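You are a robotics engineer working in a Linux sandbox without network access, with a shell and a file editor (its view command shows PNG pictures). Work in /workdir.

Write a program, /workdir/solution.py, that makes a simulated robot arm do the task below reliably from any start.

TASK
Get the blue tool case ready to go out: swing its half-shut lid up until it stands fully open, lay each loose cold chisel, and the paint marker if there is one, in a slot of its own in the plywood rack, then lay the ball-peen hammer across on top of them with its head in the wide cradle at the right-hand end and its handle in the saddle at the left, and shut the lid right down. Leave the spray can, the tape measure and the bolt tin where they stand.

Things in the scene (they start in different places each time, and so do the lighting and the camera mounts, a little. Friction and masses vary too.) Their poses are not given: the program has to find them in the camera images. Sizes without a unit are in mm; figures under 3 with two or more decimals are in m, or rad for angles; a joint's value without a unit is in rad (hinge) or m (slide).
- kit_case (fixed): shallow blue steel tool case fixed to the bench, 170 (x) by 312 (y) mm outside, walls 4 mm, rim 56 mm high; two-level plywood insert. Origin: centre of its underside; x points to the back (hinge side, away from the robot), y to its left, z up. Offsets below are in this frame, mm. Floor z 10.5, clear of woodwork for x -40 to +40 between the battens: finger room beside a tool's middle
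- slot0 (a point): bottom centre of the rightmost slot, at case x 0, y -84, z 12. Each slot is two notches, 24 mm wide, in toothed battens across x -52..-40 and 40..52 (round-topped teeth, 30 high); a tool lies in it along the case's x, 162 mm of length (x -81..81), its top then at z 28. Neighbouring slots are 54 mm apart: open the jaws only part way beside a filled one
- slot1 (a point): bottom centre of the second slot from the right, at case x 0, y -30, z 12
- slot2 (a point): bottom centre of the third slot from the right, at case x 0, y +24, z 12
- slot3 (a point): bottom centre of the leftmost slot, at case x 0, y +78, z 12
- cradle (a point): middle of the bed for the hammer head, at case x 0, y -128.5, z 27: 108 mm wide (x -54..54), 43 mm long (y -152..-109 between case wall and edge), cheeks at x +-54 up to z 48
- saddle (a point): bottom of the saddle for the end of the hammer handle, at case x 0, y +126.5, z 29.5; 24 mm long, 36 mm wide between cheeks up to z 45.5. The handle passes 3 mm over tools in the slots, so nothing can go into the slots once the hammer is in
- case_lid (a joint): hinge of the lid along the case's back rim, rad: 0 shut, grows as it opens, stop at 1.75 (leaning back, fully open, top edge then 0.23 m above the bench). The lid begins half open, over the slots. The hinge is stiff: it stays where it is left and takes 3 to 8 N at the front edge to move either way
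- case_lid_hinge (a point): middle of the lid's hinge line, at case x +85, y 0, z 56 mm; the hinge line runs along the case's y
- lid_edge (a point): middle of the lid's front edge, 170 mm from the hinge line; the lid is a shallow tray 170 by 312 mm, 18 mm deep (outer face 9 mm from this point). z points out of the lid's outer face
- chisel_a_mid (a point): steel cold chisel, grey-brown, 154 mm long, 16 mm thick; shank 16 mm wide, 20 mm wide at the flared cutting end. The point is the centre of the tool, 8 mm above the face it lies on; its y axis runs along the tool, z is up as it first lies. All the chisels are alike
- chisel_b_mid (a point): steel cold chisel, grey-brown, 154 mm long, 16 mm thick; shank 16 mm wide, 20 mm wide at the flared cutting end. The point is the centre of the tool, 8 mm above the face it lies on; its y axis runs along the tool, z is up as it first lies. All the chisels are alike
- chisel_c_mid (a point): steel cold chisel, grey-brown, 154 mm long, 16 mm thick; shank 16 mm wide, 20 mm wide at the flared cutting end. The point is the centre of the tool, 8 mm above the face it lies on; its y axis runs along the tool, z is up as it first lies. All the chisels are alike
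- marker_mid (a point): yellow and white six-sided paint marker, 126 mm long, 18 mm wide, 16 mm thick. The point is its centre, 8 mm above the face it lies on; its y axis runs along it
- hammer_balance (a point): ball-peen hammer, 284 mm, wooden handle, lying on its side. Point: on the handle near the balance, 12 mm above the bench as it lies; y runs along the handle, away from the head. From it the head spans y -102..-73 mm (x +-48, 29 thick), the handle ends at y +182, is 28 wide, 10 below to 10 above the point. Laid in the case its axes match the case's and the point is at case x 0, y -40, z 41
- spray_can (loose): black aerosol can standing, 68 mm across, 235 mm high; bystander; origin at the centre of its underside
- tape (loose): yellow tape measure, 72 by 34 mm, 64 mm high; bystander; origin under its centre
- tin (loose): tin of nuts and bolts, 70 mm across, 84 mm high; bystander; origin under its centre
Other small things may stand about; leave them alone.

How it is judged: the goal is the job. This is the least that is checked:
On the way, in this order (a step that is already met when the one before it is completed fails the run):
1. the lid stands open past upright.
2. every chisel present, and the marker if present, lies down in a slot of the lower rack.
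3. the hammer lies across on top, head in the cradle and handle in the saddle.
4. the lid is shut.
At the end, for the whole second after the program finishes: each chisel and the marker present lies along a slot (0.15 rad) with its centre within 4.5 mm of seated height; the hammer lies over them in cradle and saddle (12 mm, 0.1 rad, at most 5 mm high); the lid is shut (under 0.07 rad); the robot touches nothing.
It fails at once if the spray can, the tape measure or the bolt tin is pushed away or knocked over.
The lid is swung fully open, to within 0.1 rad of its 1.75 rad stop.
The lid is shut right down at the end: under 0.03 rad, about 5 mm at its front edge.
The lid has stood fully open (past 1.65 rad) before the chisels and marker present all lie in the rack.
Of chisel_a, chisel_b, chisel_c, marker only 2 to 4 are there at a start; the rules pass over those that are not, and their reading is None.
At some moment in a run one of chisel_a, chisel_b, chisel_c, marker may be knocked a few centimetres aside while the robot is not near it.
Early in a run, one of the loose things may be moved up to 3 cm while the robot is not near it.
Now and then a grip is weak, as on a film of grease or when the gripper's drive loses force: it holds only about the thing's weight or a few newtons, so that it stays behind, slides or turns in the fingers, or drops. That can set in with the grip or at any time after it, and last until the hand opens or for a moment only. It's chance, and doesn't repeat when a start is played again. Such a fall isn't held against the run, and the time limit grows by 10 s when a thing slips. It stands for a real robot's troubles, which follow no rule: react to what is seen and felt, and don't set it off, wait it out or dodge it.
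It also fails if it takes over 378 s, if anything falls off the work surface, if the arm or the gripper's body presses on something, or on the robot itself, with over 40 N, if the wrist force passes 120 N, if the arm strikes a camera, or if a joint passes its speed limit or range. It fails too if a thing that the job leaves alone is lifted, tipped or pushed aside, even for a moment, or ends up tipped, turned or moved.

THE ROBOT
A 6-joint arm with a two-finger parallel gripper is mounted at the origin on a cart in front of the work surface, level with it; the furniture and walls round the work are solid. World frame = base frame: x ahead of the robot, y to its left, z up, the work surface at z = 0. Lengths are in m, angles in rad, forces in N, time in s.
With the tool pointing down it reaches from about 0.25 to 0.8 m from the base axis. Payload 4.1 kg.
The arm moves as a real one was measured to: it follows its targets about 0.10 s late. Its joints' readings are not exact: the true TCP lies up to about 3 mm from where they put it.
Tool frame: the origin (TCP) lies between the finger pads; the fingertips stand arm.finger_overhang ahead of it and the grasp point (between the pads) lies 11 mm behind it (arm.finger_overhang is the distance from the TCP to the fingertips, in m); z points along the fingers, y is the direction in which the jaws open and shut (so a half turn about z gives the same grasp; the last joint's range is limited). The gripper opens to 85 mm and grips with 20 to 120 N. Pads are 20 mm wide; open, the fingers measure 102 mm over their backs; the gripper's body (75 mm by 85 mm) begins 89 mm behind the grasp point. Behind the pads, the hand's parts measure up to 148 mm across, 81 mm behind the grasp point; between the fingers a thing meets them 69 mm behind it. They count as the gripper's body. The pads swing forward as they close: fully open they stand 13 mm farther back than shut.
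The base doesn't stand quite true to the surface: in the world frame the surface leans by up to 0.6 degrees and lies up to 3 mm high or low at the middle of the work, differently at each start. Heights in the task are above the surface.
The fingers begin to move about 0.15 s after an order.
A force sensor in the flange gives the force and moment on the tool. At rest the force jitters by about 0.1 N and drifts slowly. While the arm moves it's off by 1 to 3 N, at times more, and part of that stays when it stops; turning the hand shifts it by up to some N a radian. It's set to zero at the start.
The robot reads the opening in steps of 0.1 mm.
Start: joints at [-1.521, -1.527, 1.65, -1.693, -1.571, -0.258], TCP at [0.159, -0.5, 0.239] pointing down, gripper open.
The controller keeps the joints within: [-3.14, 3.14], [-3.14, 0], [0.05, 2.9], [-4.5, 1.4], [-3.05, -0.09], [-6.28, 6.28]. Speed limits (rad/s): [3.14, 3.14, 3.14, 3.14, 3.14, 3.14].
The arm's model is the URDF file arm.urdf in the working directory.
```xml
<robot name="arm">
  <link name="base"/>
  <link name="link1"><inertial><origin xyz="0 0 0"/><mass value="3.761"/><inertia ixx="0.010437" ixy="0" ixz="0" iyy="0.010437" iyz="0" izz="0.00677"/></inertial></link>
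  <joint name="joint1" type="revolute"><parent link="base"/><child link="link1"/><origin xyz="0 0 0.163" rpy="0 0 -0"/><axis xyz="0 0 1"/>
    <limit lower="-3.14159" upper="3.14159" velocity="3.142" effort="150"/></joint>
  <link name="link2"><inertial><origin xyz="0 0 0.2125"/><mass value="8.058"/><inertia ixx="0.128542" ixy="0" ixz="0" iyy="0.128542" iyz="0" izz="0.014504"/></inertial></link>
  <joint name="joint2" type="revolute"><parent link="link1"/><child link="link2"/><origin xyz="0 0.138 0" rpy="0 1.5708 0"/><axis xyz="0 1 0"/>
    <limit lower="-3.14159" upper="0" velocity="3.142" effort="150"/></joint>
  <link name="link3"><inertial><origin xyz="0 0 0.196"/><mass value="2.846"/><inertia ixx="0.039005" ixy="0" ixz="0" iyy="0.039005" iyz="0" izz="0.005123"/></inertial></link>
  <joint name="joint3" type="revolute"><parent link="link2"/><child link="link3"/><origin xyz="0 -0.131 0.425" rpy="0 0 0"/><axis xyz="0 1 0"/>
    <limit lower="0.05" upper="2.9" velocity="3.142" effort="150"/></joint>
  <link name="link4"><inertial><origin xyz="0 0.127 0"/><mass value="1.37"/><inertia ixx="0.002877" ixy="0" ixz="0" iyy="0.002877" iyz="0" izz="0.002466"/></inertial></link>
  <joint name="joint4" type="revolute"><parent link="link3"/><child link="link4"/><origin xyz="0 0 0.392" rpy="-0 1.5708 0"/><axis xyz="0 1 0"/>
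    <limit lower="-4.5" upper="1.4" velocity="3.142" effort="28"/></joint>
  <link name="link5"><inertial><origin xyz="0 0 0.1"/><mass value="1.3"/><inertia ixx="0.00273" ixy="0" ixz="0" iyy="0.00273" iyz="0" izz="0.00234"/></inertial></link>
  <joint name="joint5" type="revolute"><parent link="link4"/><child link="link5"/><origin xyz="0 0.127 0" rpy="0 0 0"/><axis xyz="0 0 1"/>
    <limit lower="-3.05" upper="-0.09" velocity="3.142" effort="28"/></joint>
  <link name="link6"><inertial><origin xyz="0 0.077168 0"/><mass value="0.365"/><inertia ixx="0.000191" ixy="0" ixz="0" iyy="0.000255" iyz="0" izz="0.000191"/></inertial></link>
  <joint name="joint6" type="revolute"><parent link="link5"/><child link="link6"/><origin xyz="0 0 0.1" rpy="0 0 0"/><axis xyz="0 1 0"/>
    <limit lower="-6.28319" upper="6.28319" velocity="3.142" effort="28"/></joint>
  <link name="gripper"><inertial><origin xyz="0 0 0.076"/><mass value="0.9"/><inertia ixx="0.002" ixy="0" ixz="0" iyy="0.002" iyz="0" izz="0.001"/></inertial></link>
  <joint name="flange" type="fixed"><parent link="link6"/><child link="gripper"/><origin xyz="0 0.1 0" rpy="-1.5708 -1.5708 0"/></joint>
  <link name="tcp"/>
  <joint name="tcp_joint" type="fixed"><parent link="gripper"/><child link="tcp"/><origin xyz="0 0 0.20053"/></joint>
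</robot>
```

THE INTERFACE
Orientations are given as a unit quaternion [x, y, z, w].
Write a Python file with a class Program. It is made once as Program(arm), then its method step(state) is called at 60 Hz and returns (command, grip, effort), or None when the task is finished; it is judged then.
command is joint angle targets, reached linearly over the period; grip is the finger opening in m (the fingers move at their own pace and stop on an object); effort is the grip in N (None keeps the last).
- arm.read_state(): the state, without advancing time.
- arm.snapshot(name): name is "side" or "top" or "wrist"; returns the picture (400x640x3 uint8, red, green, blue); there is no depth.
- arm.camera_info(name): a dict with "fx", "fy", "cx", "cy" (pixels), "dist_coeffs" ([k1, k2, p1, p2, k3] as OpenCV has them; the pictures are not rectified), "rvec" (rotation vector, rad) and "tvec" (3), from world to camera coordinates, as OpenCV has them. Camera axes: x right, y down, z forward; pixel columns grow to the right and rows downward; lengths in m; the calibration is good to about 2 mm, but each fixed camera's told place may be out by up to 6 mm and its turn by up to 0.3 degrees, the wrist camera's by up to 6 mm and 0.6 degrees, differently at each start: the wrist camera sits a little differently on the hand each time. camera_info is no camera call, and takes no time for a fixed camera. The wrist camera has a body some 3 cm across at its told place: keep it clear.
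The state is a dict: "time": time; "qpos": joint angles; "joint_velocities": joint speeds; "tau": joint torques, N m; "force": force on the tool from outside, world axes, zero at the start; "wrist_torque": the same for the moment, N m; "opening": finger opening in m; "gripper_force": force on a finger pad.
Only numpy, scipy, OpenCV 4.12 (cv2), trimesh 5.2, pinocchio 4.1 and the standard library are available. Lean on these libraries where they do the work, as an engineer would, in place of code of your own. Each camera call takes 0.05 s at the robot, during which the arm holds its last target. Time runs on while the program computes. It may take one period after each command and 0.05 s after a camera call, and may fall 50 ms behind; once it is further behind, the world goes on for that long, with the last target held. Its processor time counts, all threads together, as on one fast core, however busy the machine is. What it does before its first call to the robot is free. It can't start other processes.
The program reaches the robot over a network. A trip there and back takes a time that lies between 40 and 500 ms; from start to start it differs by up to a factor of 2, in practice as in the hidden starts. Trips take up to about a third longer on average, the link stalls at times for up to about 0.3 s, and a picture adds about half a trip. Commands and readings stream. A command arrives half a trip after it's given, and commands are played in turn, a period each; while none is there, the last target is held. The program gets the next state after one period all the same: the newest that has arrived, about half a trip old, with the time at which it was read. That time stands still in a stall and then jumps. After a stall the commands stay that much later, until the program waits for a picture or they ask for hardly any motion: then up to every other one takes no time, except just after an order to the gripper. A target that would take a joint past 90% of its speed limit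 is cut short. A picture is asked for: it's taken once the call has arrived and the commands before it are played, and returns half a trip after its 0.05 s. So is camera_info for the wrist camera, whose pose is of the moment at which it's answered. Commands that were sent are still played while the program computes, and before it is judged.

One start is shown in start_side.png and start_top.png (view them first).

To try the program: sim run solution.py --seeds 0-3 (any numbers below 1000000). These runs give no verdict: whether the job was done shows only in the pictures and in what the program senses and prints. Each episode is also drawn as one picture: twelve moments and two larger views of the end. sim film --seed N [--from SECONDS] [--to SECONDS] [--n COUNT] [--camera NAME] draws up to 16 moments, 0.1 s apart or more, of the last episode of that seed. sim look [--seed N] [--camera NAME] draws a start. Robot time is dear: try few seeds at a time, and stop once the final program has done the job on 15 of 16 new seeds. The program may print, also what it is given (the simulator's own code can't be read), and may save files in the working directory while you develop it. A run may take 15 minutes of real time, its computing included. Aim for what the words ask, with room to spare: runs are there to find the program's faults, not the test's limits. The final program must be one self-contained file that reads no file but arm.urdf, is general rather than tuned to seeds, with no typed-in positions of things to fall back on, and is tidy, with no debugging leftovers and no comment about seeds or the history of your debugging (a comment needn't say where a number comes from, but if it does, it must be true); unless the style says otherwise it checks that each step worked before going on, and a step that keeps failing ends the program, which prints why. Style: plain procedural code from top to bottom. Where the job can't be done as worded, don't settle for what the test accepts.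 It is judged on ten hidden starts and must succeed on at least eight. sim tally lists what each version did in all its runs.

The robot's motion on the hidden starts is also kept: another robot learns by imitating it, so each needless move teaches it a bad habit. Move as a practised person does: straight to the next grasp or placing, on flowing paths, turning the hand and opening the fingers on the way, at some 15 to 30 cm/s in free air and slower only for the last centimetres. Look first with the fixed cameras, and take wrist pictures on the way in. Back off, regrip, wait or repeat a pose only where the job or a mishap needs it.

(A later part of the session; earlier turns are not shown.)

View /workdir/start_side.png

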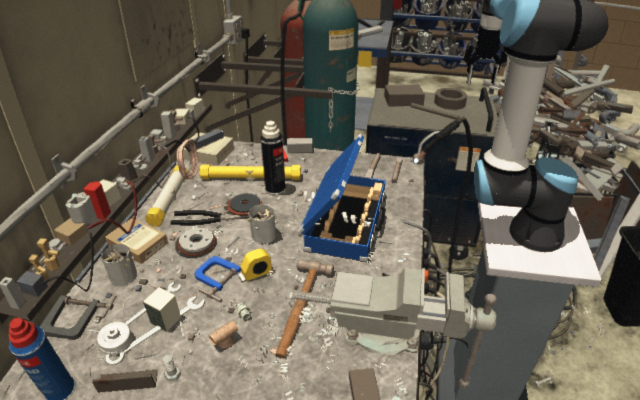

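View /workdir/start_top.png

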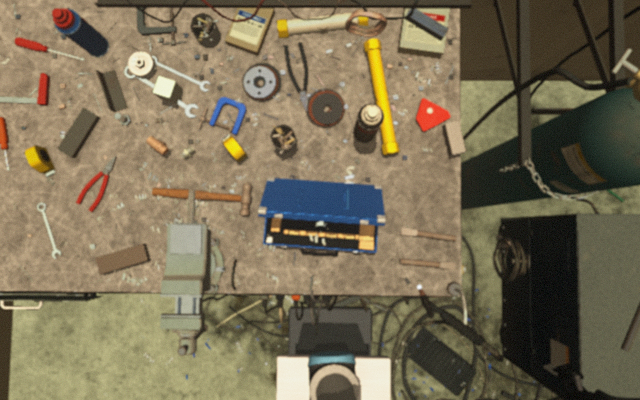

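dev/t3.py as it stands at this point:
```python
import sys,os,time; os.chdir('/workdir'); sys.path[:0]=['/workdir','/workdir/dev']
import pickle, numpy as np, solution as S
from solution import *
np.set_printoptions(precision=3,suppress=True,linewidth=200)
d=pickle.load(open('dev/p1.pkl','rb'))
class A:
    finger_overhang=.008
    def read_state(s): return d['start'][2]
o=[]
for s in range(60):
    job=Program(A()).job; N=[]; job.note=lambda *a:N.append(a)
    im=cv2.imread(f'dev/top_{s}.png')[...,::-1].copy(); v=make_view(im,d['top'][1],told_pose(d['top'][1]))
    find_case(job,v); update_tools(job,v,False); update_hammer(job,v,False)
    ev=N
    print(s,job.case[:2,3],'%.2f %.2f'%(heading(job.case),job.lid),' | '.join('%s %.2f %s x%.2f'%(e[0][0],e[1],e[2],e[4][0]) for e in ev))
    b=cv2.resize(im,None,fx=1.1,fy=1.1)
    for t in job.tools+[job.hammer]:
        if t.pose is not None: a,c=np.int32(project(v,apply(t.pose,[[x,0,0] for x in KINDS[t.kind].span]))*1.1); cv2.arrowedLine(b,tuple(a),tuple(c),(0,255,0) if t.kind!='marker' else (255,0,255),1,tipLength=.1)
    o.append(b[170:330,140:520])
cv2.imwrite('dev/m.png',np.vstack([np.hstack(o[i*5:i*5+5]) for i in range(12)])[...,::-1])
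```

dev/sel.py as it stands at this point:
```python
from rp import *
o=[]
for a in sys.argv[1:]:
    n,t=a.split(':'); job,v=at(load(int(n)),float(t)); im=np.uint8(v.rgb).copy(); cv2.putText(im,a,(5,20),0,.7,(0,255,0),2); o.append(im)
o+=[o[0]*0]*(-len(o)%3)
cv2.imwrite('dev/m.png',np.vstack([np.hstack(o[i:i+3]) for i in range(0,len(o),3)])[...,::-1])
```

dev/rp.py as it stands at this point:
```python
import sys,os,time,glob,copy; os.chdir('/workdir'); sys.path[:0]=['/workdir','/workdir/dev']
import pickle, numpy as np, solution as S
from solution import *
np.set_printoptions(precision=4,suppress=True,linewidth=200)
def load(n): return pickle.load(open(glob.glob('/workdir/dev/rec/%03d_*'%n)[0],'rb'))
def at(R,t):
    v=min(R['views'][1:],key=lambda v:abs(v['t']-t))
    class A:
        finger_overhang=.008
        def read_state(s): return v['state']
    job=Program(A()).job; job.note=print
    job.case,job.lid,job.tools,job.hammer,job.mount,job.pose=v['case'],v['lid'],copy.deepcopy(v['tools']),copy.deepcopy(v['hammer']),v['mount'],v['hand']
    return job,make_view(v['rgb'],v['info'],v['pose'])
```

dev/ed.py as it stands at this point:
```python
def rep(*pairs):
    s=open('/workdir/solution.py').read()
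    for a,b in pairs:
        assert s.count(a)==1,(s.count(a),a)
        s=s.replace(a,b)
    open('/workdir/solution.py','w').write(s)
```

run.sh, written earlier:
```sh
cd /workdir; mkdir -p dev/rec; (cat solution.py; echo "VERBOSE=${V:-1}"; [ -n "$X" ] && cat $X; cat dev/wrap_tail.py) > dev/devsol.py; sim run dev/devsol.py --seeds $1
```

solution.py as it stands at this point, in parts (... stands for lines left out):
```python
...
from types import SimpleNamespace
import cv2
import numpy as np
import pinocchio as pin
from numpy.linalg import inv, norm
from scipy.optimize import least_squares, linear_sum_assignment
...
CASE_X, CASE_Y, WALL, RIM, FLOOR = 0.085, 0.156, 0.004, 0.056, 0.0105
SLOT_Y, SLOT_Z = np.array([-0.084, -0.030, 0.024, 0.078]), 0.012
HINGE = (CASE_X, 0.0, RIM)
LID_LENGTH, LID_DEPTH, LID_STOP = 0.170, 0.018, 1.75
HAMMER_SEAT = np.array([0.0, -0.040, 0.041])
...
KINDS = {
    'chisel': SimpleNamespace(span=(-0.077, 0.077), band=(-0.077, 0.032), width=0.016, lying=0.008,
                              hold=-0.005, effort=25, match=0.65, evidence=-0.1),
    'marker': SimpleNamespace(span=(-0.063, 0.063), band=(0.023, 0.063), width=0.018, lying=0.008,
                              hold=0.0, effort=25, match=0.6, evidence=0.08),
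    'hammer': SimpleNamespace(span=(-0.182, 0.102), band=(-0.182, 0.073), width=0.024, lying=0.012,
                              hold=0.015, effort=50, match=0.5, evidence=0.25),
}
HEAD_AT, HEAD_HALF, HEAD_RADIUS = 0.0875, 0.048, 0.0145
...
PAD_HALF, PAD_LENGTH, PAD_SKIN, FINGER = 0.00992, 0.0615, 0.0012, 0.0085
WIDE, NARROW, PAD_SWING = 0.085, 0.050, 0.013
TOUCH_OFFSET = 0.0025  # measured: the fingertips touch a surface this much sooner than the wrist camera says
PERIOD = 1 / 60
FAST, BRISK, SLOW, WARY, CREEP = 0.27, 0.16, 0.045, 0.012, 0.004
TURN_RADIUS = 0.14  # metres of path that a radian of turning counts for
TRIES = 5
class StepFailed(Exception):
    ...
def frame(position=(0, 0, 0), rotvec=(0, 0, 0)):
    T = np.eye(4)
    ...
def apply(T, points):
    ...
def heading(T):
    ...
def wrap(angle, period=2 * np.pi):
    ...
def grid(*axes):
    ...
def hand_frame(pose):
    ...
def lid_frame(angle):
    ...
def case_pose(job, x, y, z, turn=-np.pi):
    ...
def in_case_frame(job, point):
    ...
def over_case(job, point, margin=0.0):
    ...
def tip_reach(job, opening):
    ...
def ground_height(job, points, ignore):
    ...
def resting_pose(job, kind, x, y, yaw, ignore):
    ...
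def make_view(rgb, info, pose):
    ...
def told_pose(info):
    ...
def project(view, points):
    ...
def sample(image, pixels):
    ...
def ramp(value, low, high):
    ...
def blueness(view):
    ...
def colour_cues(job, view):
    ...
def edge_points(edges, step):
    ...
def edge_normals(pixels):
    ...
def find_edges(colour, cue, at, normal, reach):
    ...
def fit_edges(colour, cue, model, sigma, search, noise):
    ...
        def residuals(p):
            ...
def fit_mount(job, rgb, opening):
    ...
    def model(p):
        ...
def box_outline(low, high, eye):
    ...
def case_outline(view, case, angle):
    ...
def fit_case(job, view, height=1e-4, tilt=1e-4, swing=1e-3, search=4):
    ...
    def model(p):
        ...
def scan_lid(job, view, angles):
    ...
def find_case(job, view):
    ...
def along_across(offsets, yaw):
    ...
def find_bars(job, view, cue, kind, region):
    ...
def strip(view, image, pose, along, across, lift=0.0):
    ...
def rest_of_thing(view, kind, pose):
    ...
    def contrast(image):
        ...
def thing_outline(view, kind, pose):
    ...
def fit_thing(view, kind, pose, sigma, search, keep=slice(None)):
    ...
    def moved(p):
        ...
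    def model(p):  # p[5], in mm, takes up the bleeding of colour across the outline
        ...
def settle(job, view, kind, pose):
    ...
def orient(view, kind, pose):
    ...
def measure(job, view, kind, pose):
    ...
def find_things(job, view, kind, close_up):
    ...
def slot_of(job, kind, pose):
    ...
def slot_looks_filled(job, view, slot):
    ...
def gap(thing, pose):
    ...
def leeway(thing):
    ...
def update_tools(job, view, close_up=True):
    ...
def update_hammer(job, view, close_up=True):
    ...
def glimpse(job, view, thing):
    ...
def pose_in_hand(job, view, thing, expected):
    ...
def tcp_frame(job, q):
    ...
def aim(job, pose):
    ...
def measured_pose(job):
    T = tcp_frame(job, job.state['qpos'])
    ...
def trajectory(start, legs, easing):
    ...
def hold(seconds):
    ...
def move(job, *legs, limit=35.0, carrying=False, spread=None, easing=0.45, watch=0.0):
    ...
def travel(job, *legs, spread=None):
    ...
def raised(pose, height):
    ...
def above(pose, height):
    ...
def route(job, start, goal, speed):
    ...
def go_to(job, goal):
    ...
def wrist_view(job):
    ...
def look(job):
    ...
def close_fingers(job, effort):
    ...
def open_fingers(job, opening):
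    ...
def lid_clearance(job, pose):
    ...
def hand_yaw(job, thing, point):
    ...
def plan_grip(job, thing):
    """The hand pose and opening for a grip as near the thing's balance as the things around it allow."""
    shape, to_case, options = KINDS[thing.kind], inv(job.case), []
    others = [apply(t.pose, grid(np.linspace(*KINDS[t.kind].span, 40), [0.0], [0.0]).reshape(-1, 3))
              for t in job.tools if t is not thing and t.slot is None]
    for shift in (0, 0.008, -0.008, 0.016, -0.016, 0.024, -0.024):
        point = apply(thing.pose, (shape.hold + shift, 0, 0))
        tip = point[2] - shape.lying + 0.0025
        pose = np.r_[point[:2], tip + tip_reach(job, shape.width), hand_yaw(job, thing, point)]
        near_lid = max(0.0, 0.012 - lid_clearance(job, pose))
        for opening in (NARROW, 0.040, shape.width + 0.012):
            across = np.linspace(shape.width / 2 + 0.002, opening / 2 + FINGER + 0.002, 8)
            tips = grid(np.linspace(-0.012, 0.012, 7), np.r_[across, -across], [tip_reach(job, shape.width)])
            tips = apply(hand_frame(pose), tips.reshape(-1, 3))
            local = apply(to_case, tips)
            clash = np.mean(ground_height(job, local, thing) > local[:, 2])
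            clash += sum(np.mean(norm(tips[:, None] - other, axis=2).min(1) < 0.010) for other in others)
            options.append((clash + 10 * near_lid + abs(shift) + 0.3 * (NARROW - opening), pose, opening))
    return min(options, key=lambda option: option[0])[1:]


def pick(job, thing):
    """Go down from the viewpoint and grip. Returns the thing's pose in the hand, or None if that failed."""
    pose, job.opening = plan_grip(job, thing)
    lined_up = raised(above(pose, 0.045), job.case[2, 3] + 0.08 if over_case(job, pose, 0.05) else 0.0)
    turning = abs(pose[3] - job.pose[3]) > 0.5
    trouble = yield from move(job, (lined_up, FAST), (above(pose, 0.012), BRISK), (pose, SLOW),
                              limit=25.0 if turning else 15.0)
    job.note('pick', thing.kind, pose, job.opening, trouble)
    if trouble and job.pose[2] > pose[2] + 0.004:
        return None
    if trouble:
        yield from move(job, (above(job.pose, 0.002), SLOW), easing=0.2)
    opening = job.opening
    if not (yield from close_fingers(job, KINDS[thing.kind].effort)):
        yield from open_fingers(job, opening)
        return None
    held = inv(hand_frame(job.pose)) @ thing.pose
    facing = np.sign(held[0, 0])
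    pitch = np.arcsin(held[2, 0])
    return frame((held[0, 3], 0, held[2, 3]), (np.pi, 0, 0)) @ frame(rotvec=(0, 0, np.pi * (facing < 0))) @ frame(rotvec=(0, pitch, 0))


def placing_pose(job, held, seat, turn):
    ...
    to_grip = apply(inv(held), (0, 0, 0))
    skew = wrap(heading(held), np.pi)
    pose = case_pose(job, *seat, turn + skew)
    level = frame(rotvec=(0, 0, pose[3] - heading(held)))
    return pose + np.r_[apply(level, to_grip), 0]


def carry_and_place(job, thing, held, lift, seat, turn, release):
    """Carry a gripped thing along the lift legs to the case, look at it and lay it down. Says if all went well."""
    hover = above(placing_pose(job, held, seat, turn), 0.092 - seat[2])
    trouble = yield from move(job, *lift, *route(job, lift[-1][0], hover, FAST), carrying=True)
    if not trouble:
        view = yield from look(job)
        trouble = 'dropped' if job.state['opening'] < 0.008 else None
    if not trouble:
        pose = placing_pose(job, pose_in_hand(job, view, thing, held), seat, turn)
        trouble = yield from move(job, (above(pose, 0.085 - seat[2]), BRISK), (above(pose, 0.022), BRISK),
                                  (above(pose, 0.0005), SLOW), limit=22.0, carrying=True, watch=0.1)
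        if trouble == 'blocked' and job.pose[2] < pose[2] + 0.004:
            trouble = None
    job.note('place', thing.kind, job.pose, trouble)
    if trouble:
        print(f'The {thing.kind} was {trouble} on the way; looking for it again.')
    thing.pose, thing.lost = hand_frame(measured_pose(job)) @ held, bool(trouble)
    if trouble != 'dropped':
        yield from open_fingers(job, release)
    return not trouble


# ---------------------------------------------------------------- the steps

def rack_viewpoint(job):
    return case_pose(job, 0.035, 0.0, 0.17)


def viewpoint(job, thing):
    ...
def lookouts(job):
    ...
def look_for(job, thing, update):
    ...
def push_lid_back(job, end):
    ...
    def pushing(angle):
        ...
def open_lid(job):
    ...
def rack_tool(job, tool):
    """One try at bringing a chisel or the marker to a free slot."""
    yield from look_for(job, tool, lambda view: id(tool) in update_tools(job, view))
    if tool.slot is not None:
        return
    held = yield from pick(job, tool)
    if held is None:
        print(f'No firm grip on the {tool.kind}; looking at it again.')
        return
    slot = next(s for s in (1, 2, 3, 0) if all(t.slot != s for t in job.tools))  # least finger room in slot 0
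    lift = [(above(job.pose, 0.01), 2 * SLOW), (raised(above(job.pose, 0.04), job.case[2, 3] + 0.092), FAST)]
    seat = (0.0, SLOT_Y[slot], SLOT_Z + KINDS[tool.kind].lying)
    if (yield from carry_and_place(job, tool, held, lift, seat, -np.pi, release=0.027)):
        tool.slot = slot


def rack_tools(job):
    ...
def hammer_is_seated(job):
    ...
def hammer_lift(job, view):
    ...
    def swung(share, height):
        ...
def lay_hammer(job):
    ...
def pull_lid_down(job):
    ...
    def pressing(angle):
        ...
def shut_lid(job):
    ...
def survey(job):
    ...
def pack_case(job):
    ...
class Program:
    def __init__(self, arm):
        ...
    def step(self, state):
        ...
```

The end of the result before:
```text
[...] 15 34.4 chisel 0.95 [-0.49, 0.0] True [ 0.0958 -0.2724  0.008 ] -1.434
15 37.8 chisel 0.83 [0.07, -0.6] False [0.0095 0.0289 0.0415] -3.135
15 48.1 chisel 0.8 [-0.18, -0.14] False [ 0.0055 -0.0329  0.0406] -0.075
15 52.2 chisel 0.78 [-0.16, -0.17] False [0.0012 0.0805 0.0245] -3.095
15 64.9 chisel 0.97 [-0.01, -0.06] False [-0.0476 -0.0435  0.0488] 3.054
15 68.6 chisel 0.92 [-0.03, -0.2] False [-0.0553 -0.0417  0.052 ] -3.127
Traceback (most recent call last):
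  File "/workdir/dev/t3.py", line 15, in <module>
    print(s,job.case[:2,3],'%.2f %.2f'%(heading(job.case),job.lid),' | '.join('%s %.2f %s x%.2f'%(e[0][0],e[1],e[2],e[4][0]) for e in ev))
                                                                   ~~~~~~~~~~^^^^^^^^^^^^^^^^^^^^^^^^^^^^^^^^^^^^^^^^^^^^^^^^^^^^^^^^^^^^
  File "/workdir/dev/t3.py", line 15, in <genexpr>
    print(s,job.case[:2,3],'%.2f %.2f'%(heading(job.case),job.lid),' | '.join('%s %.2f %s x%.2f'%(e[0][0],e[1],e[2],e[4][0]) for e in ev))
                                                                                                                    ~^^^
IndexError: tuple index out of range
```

```bash
cd /workdir/dev; sed -i "s/ev=N$/ev=[e for e in N if e[0]!='case fit']/" t3.py; python t3.py > t3b.txt; grep -o "c 0.[0-9]* \[[^]]*\]" t3b.txt | tr -d '[],' | awk '{m=($3>$4)?$3:$4; d=$3-$4; if(d<0)d=-d; print d,m}' | sort -n | head -5;  grep -o "c 0.[0-9]* \[[^]]*\]" t3b.txt | tr -d '[],' | awk '{m=($3>$4)?$3:$4;  print m}' | sort -n | head -5; python sel.py 15:9.4 15:13.4 13:37.7 14:53.4 13:14.9 13:7.5; python - <<'E'
from rp import *
for t,a in load(15)['notes']:
    if t<16 and a[0]!='case fit': print('%.1f'%t,*a)
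E
```

View /workdir/dev/m.png

```text
0.01 0.15
0.06 0.12
0.1 0.16
0.1 0.18
0.11 0.11
0.1
0.11
0.12
0.15
0.15
0.0 chisel 0.95 [-0.28, 0.3] True [ 0.0958 -0.2714  0.008 ] -1.437
0.0 chisel 0.93 [0.02, 0.31] True [ 0.0027 -0.2872  0.008 ] -1.552
0.0 chisel 0.91 [0.24, 0.04] True [-0.0735 -0.2892  0.008 ] 1.384
0.0 marker 0.88 [-0.11, 0.4] True [ 0.1741 -0.2679  0.008 ] -1.468
0.0 hammer 0.98 [0.11, 0.89] True [0.0547 0.3358 0.012 ] -1.764
7.2 lid 1.7366296311125125 [ 0.5236  0.0092 -0.0018] [ 0.005  -0.0093 -0.099 ]
9.4 chisel 0.94 [-0.35, 0.33] True [ 0.0906 -0.2699  0.0081] -1.433
9.4 chisel 0.92 [0.24, -0.14] True [-0.079  -0.29    0.0082] 1.394
9.4 chisel 0.74 [0.1, 0.14] False [-0.0005 -0.303   0.008 ] -1.551
9.4 marker 0.99 [0.23, 0.37] True [ 0.1694 -0.266   0.008 ] -1.471
10.8 pick chisel [ 0.4153 -0.2765  0.0089 -1.7475] 0.05 None
12.5 place chisel [ 0.4208 -0.2624  0.0961 -1.8297] dropped
13.4 chisel 0.94 [-0.49, 0.36] True [ 0.0905 -0.2699  0.0081] -1.433
13.4 chisel 0.93 [0.24, -0.13] True [-0.0792 -0.2897  0.0082] 1.393
13.4 chisel 0.74 [0.11, 0.09] False [-0.006  -0.2583  0.008 ] 1.591
13.4 marker 0.98 [0.2, 0.36] True [ 0.1694 -0.2661  0.008 ] -1.473
14.9 pick chisel [ 0.4152 -0.2762  0.0089 -1.7482] 0.05 None
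```

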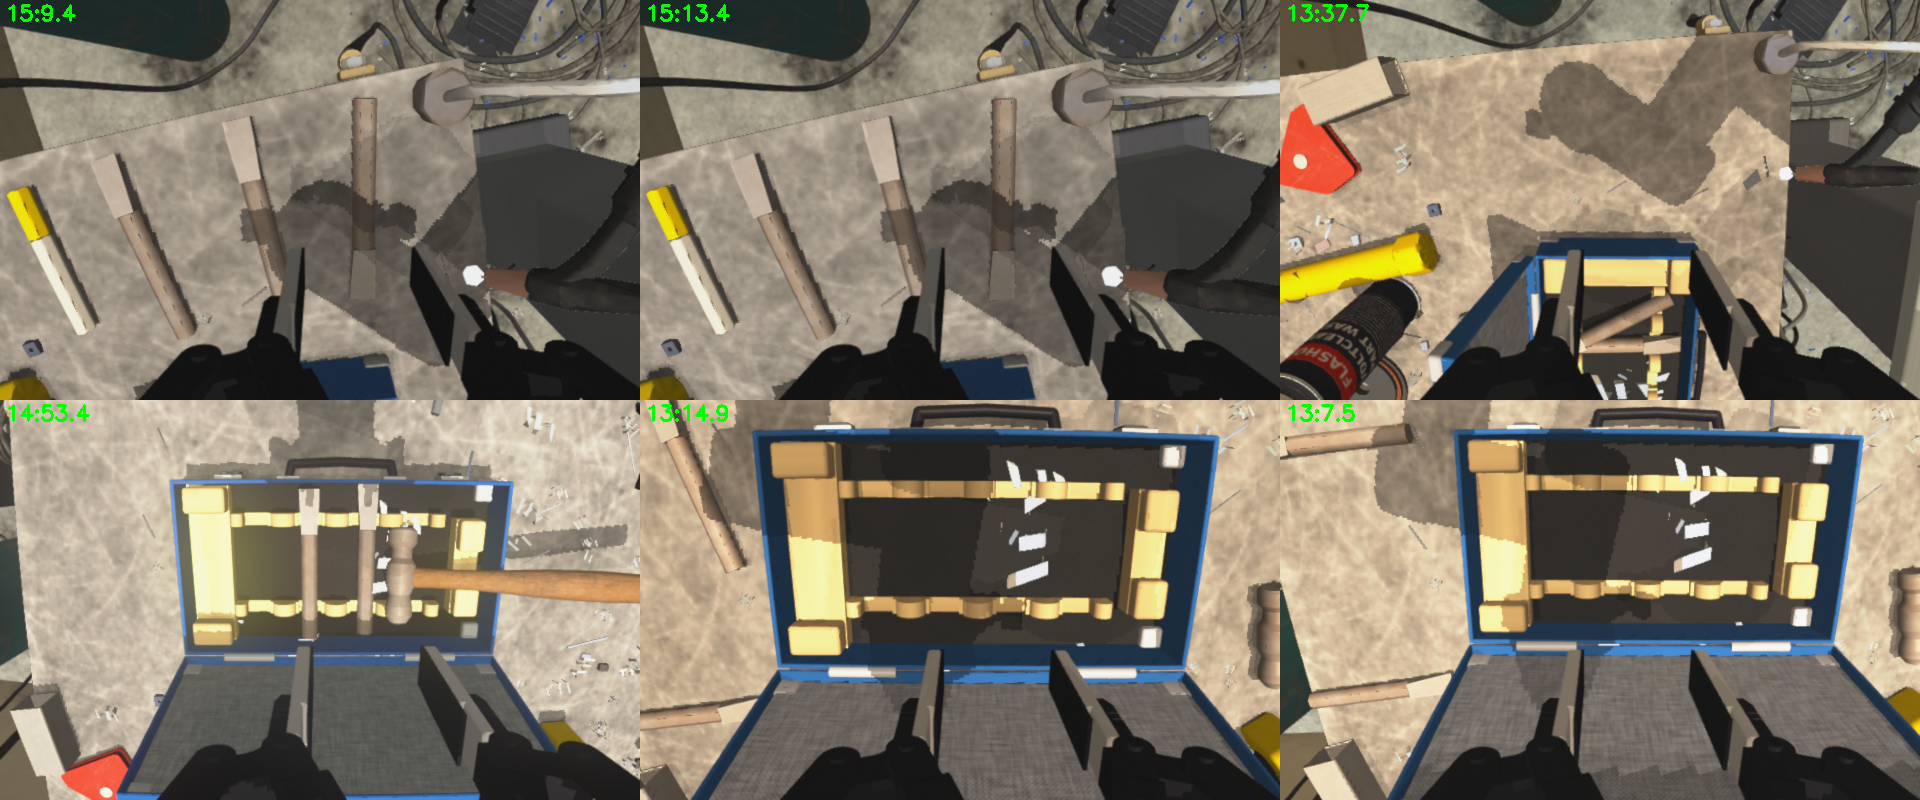

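```bash
cd /workdir/dev; cat > e10.py <<'E'
from ed import rep
s=open('/workdir/solution.py').read()
a=s.index("def carry_and_place("); b=s.index("# ---------------------------------------------------------------- the steps")
new='''def tilt(held):
    return abs(np.arcsin(held[2, 0]))


def lower(job, pose, wary):
    """Lower a held thing until the hand is at pose; warily if it may meet something early. Returns any trouble."""
    slow_from, speed = (0.045, WARY) if wary else (0.022, SLOW)
    lined_up = raised(above(pose, slow_from), job.case[2, 3] + 0.085)
    trouble = yield from move(job, (lined_up, BRISK), (above(pose, slow_from), BRISK), (above(pose, 0.0005), speed),
                              limit=22.0, carrying=True, watch=0.1)
    return None if trouble == 'blocked' and job.pose[2] < pose[2] + 0.004 else trouble


def put_back(job, tool, held):
    """Take a tool that hangs too steeply for a slot back to where it first lay: the bench levels it."""
    droop = KINDS[tool.kind].span[1] * np.sin(tilt(held))
    up, over = above(job.pose, droop), raised(tool.home, job.pose[2] + droop)
    trouble = yield from move(job, (up, BRISK), *route(job, up, over, FAST), (above(tool.home, droop + 0.01), BRISK),
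                              (above(tool.home, 0.002), 2 * WARY), limit=22.0, carrying=True)
    return trouble or 'tilted'


def carry_and_place(job, thing, held, lift, seat, turn, release):
    """Carry a gripped thing along the lift legs to the case, look at it and lay it down. Says if all went well."""
    hover = above(placing_pose(job, held, seat, turn), 0.092 - seat[2])
    wary = over_case(job, job.pose)
    trouble = yield from move(job, *lift, *route(job, lift[-1][0], hover, FAST), carrying=True)
    if not trouble:
        view = yield from look(job)
        trouble = 'dropped' if job.state['opening'] < 0.008 else None
    if not trouble:
        seen = pose_in_hand(job, view, thing, held)
        wary = wary or seen is None or abs(seen[0, 3] - held[0, 3]) > 0.004 or tilt(seen) > 0.15
        held = held if seen is None else seen
        if thing.kind != 'hammer' and tilt(held) > 0.3:
            trouble = yield from put_back(job, thing, held)
        else:
            trouble = yield from lower(job, placing_pose(job, held, seat, turn), wary)
    job.note('place', thing.kind, job.pose, trouble, wary)
    if trouble:
        print(f'The {thing.kind} was {trouble} on the way; looking for it again.')
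    thing.pose, thing.lost = hand_frame(measured_pose(job)) @ held, bool(trouble)
    if trouble != 'dropped':
        yield from open_fingers(job, release)
    return not trouble


'''
open('/workdir/solution.py','w').write(s[:a]+new+s[b:])
rep(
('''    """The hand pose and opening for a grip as near the thing's balance as the things around it allow."""''',
 '''    """A grip as near the thing's balance as the things around it allow: hand pose, opening and if it is cramped."""'''),
("""            options.append((clash + 10 * near_lid + abs(shift) + 0.3 * (NARROW - opening), pose, opening))
""","""            cost = clash + 10 * near_lid + abs(shift) + 0.3 * (NARROW - opening)
            options.append((cost, pose, opening, clash > 0 or over_case(job, pose, 0.02)))
"""),
("""    pose, job.opening = plan_grip(job, thing)
""","""    pose, job.opening, cramped = plan_grip(job, thing)
"""),
("""    turning = abs(pose[3] - job.pose[3]) > 0.5
    trouble = yield from move(job, (lined_up, FAST), (above(pose, 0.012), BRISK), (pose, SLOW),
""","""    near = above(lined_up, -0.015) if cramped else above(pose, 0.012)
    turning = abs(pose[3] - job.pose[3]) > 0.5
    trouble = yield from move(job, (lined_up, FAST), (near, BRISK), (pose, WARY if cramped else SLOW),
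"""),
("job.note('pick', thing.kind, pose, job.opening, trouble)","job.note('pick', thing.kind, pose, job.opening, trouble, cramped)"),
("""    facing = np.sign(held[0, 0])
    pitch = np.arcsin(held[2, 0])
    return frame((held[0, 3], 0, held[2, 3]), (np.pi, 0, 0)) @ frame(rotvec=(0, 0, np.pi * (facing < 0))) @ frame(rotvec=(0, pitch, 0))
""","""    squared = frame((held[0, 3], 0, held[2, 3]), (np.pi, 0, 0)) @ frame(rotvec=(0, 0, np.pi * (held[0, 0] < 0)))
    return squared @ frame(rotvec=(0, np.arcsin(held[2, 0]), 0))  # the pads centre and square it, but leave its pitch
"""),
("""    slot = next(s for s in (1, 2, 3, 0)""","""    if tool.home is None:
        tool.home = job.pose
    slot = next(s for s in (1, 2, 3, 0)"""),
)
E
python e10.py; cd ..; X=dev/d1.py bash dev/run.sh 8-9 | grep -v " 0.0 \|case fit"
```

```text
seed 8: ran (74.66 s, 1.79 s of it while the program computed)
  peaks (forces smoothed over 0.04 s; joint_speed as a share of its limit): {'wrist_N': 42.26, 'joint_speed': 0.55}
  printed:
    7.5 lid 1.736796770282812 [ 0.5329  0.0015 -0.0027] [-0.0044 -0.0015 -0.07  ]
    9.7 chisel 0.92 [-0.02, 0.23] True [-0.0884 -0.287   0.0082] -1.577
    9.7 chisel 0.86 [0.22, -0.2] True [ 0.1528 -0.2665  0.0082] 1.66
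    9.7 marker 0.64 [0.4, 0.0] False [ 0.2036 -0.1792  0.008 ] 1.341
    11.0 pick chisel [ 0.4247 -0.2736  0.0114 -1.5766] 0.05 None False
    12.7 INJECT chisel -0.224
    13.5 place chisel [ 0.5156 -0.0731  0.0934 -2.9152] dropped False
    The chisel was dropped on the way; looking for it again.
    14.8 chisel 0.75 [0.0, 0.02] False [ 0.0003 -0.2388  0.008 ] 0.401
    14.8 chisel 0.72 [-0.35, 0.0] False [ 0.1648 -0.3145  0.008 ] -1.486
    14.8 chisel 0.75 [0.0, 0.02] True [-0.0023 -0.2398  0.008 ] 0.396
    14.8 chisel 0.72 [-0.62, 0.0] True [ 0.1632 -0.3036  0.008 ] -1.479
    16.8 chisel 0.95 [0.3, -0.02] True [-0.0448 -0.2594  0.0082] -2.738
    17.9 chisel 0.95 [0.32, -0.04] True [-0.0451 -0.259   0.0082] -2.739
    19.3 pick chisel [ 0.4744 -0.2512  0.0116 -2.7393] 0.05 None False
    22.0 in hand chisel [ 0. -0.] 0.9709095358848571 1.0 [-0.0001 -0.0001  0.    ] [-0.     -0.0061 -0.    ]
    23.5 place chisel [ 0.5353 -0.0277  0.0232 -3.2129] None False
    26.7 chisel 0.91 [0.28, 0.02] True [ 0.1541 -0.2696  0.0081] 1.658
    28.1 pick chisel [ 0.6675 -0.2822  0.0121 -1.4836] 0.05 None False
    30.5 INJECT chisel -0.092
    31.3 place chisel [ 0.5292  0.0298  0.0945 -3.2281] dropped False
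    The chisel was dropped on the way; looking for it again.
    32.5 chisel 0.89 [-0.77, 0.15] True [ 0.0064 -0.0568  0.0297] 0.397
    32.5 chisel 0.68 [0.14, -0.58] False [-0.0235 -0.0274  0.045 ] 3.09
    36.4 pick chisel [ 0.5162 -0.0633  0.0301 -2.7441] 0.028 None True
    38.3 in hand chisel [-0.002 -0.   ] 0.8970065793991089 1.0 [-0.0011 -0.0001  0.    ] [-0.     0.011 -0.   ]
    42.8 place chisel [ 0.516   0.0281  0.0258 -3.2115] None True
    44.9 chisel 0.96 [-0.4, 0.44] True [0.0018 0.0272 0.0218] -0.082
    44.9 chisel 0.95 [0.45, -1.02] True [ 0.0002 -0.0275  0.0213] 3.099
    47.6 hammer 0.9 [0.01, 0.87] True [0.0591 0.3461 0.0118] -1.434
    47.6 hammer seat [ 0.0591  0.3861 -0.0292] 0.2061843583482954 -0.0011981053658204441
    48.9 pick hammer [ 0.6184  0.3281  0.009  -1.4345] 0.05 None False
    49.4 hidden 0.6510143705776759
    51.3 INJECT hammer 0.198
    52.2 place hammer [ 0.5332 -0.0203  0.0964 -1.6327] dropped False
    The hammer was dropped on the way; looking for it again.
    55.3 hammer 0.91 [0.01, 0.69] True [0.0085 0.2268 0.0521] -1.565
    57.5 hammer 1.0 [0.01, 0.58] True [0.0111 0.2308 0.0494] -1.56
    57.5 hammer seat [0.0111 0.2708 0.0084] 0.08144828373298729 0.20289241801413288
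    58.7 pick hammer [ 0.561   0.2169  0.0499 -1.5605] 0.05 None False
    59.2 hidden 0.12519563095910208
    61.8 in hand hammer [ 0. -0.] 0.6503157019615172 0.9464285714285714 [-0.0008 -0.0006 -0.0005] [-0.      0.0117 -0.0004]
    66.1 place hammer [ 0.5286 -0.0537  0.0409 -1.6397] None True
    68.0 hammer 0.95 [0.11, 0.87] True [ 0.0009 -0.0421  0.0376] -1.641
    68.0 hammer seat [ 0.0009 -0.0021 -0.0034] -0.0014504803625774443 -0.01214892322400858
    72.3 shut blocked 1.8545308598433285e-05
    Packed 2 tools and the hammer, and shut the lid.
    dev/rec/016_3373.pkl
seed 9: ran (82.1 s, 1.82 s of it while the program computed)
  peaks (forces smoothed over 0.04 s; joint_speed as a share of its limit): {'wrist_N': 76.47, 'joint_speed': 0.5}
  printed:
    7.9 lid 1.7373916051214644 [ 0.5361 -0.0094 -0.0028] [-0.0061  0.0024  0.1082]
    10.0 chisel 0.94 [0.04, 0.41] True [ 0.0916 -0.2717  0.0082] -1.708
    10.0 chisel 0.9 [-0.68, 0.38] True [-0.0606 -0.2525  0.0082] -1.746
    11.3 pick chisel [ 0.504  -0.262   0.0119 -1.7458] 0.05 None False
    12.7 INJECT chisel -0.215
    13.7 place chisel [ 0.5429 -0.0465  0.0941 -2.9876] dropped False
    The chisel was dropped on the way; looking for it again.
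    15.0 chisel 0.96 [-0.38, 0.0] False [ 0.0956 -0.2742  0.008 ] -1.713
    15.0 chisel 0.94 [0.3, 0.02] True [-0.0311 -0.249   0.0081] -2.819
    17.1 chisel 0.97 [0.34, 0.01] True [-0.0346 -0.2478  0.0082] -2.819
    18.4 pick chisel [ 0.5333 -0.2572  0.0121 -2.8191] 0.05 None False
    21.3 in hand chisel [ 0. -0.] 0.681137442588806 1.0 [ 0.0008 -0.0006 -0.    ] [0.     0.0043 0.    ]
    22.7 place chisel [ 0.5447 -0.0381  0.0233 -3.0332] None False
    25.8 chisel 0.94 [-0.0, 0.39] True [ 0.091  -0.2742  0.0082] -1.713
    25.8 marker 0.84 [-0.53, -0.42] True [ 0.1683 -0.1929  0.008 ] 0.554
    27.2 pick chisel [ 0.6566 -0.2662  0.0122 -1.7134] 0.05 None False
    28.8 INJECT chisel -0.244
    29.7 place chisel [ 0.5505 -0.0687  0.093  -2.6772] dropped False
    The chisel was dropped on the way; looking for it again.
    31.0 chisel 0.98 [0.16, -0.04] True [ 0.0008 -0.0308  0.0208] -3.033
    31.0 chisel 0.83 [0.01, -0.89] False [-0.0165 -0.236   0.008 ] -2.264
    31.0 chisel 0.98 [0.17, -0.06] True [ 0.0033 -0.0303  0.02  ] -3.034
    31.0 chisel 0.83 [0.14, -0.97] True [-0.0097 -0.2299  0.008 ] -2.291
    33.2 chisel 0.97 [0.12, -0.65] True [-0.006  -0.2197  0.0082] -2.268
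    34.6 pick chisel [ 0.5573 -0.2241  0.012  -2.2675] 0.05 None False
    37.5 in hand chisel [0.  0.1] 0.4831725120544434 0.7222222222222222 [-0.0006 -0.0001 -0.0005] [-0.     0.095 -0.   ]
    38.9 place chisel [ 0.5386  0.0163  0.0231 -3.0349] None False
    41.0 chisel 0.99 [0.01, -0.92] True [0.0011 0.0238 0.0206] -3.035
    41.0 chisel 0.98 [0.19, 0.01] True [ 0.0007 -0.0307  0.0208] -3.034
    43.8 hammer 0.92 [0.43, 0.85] True [0.118  0.3514 0.0119] -1.46
    43.8 hammer seat [ 0.118   0.3914 -0.0291] 0.002125943457381041 -0.0010244731064440195
    45.1 pick hammer [ 0.6174  0.3382  0.0078 -1.4604] 0.05 None False
    45.7 hidden 0.4710135800497872
    47.7 INJECT hammer 0.185
    48.6 place hammer [ 0.5411 -0.0408  0.0945 -1.4689] dropped False
    The hammer was dropped on the way; looking for it again.
    50.0 hammer 0.82 [0.39, 0.71] True [0.0083 0.1134 0.0587] -1.405
    51.4 hammer 0.92 [0.47, 0.58] True [0.0078 0.1189 0.0616] -1.418
    51.4 hammer seat [0.0078 0.1589 0.0206] 0.04751551774895102 -0.20713769588534411
    54.9 pick hammer [ 0.5347  0.0967  0.0559 -1.4182] 0.05 None True
    57.5 in hand hammer [-0.024 -0.   ] 0.31567043852806087 0.5178571428571429 [-0.0223  0.0003 -0.0002] [ 0.     -0.0099 -0.    ]
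    61.0 place hammer [ 0.5434 -0.085   0.0544 -1.4612] blocked True
    The hammer was blocked on the way; looking for it again.
    63.2 hammer 0.95 [0.0, 0.68] True [ 0.0028 -0.0202  0.0498] -1.475
    63.2 hammer seat [0.0028 0.0198 0.0088] -0.012815935584077565 -0.09126414638620993
    66.8 pick hammer [ 0.5415 -0.0431  0.047  -1.475 ] 0.05 None True
    68.8 in hand hammer [ 0.016 -0.   ] 0.5957810931205748 1.0 [ 0.0166 -0.0003 -0.0015] [ 0.     0.004 -0.001]
    73.1 place hammer [ 0.5394 -0.0463  0.0472 -1.4601] blocked True
    The hammer was blocked on the way; looking for it again.
    75.2 hammer 0.89 [0.0, 0.64] True [ 0.0001 -0.04    0.0383] -1.459
    75.2 hammer seat [ 0.0001 -0.     -0.0027] 0.002682773851105935 -0.009018801405908978
    79.7 shut blocked -0.0002046596522741334
    Packed 2 tools and the hammer, and shut the lid.
    dev/rec/017_3375.pkl
seed 8 drawn, picture: /workdir/pics/film_21_8.png
seed 9 drawn, picture: /workdir/pics/film_21_9.png
2 run
```

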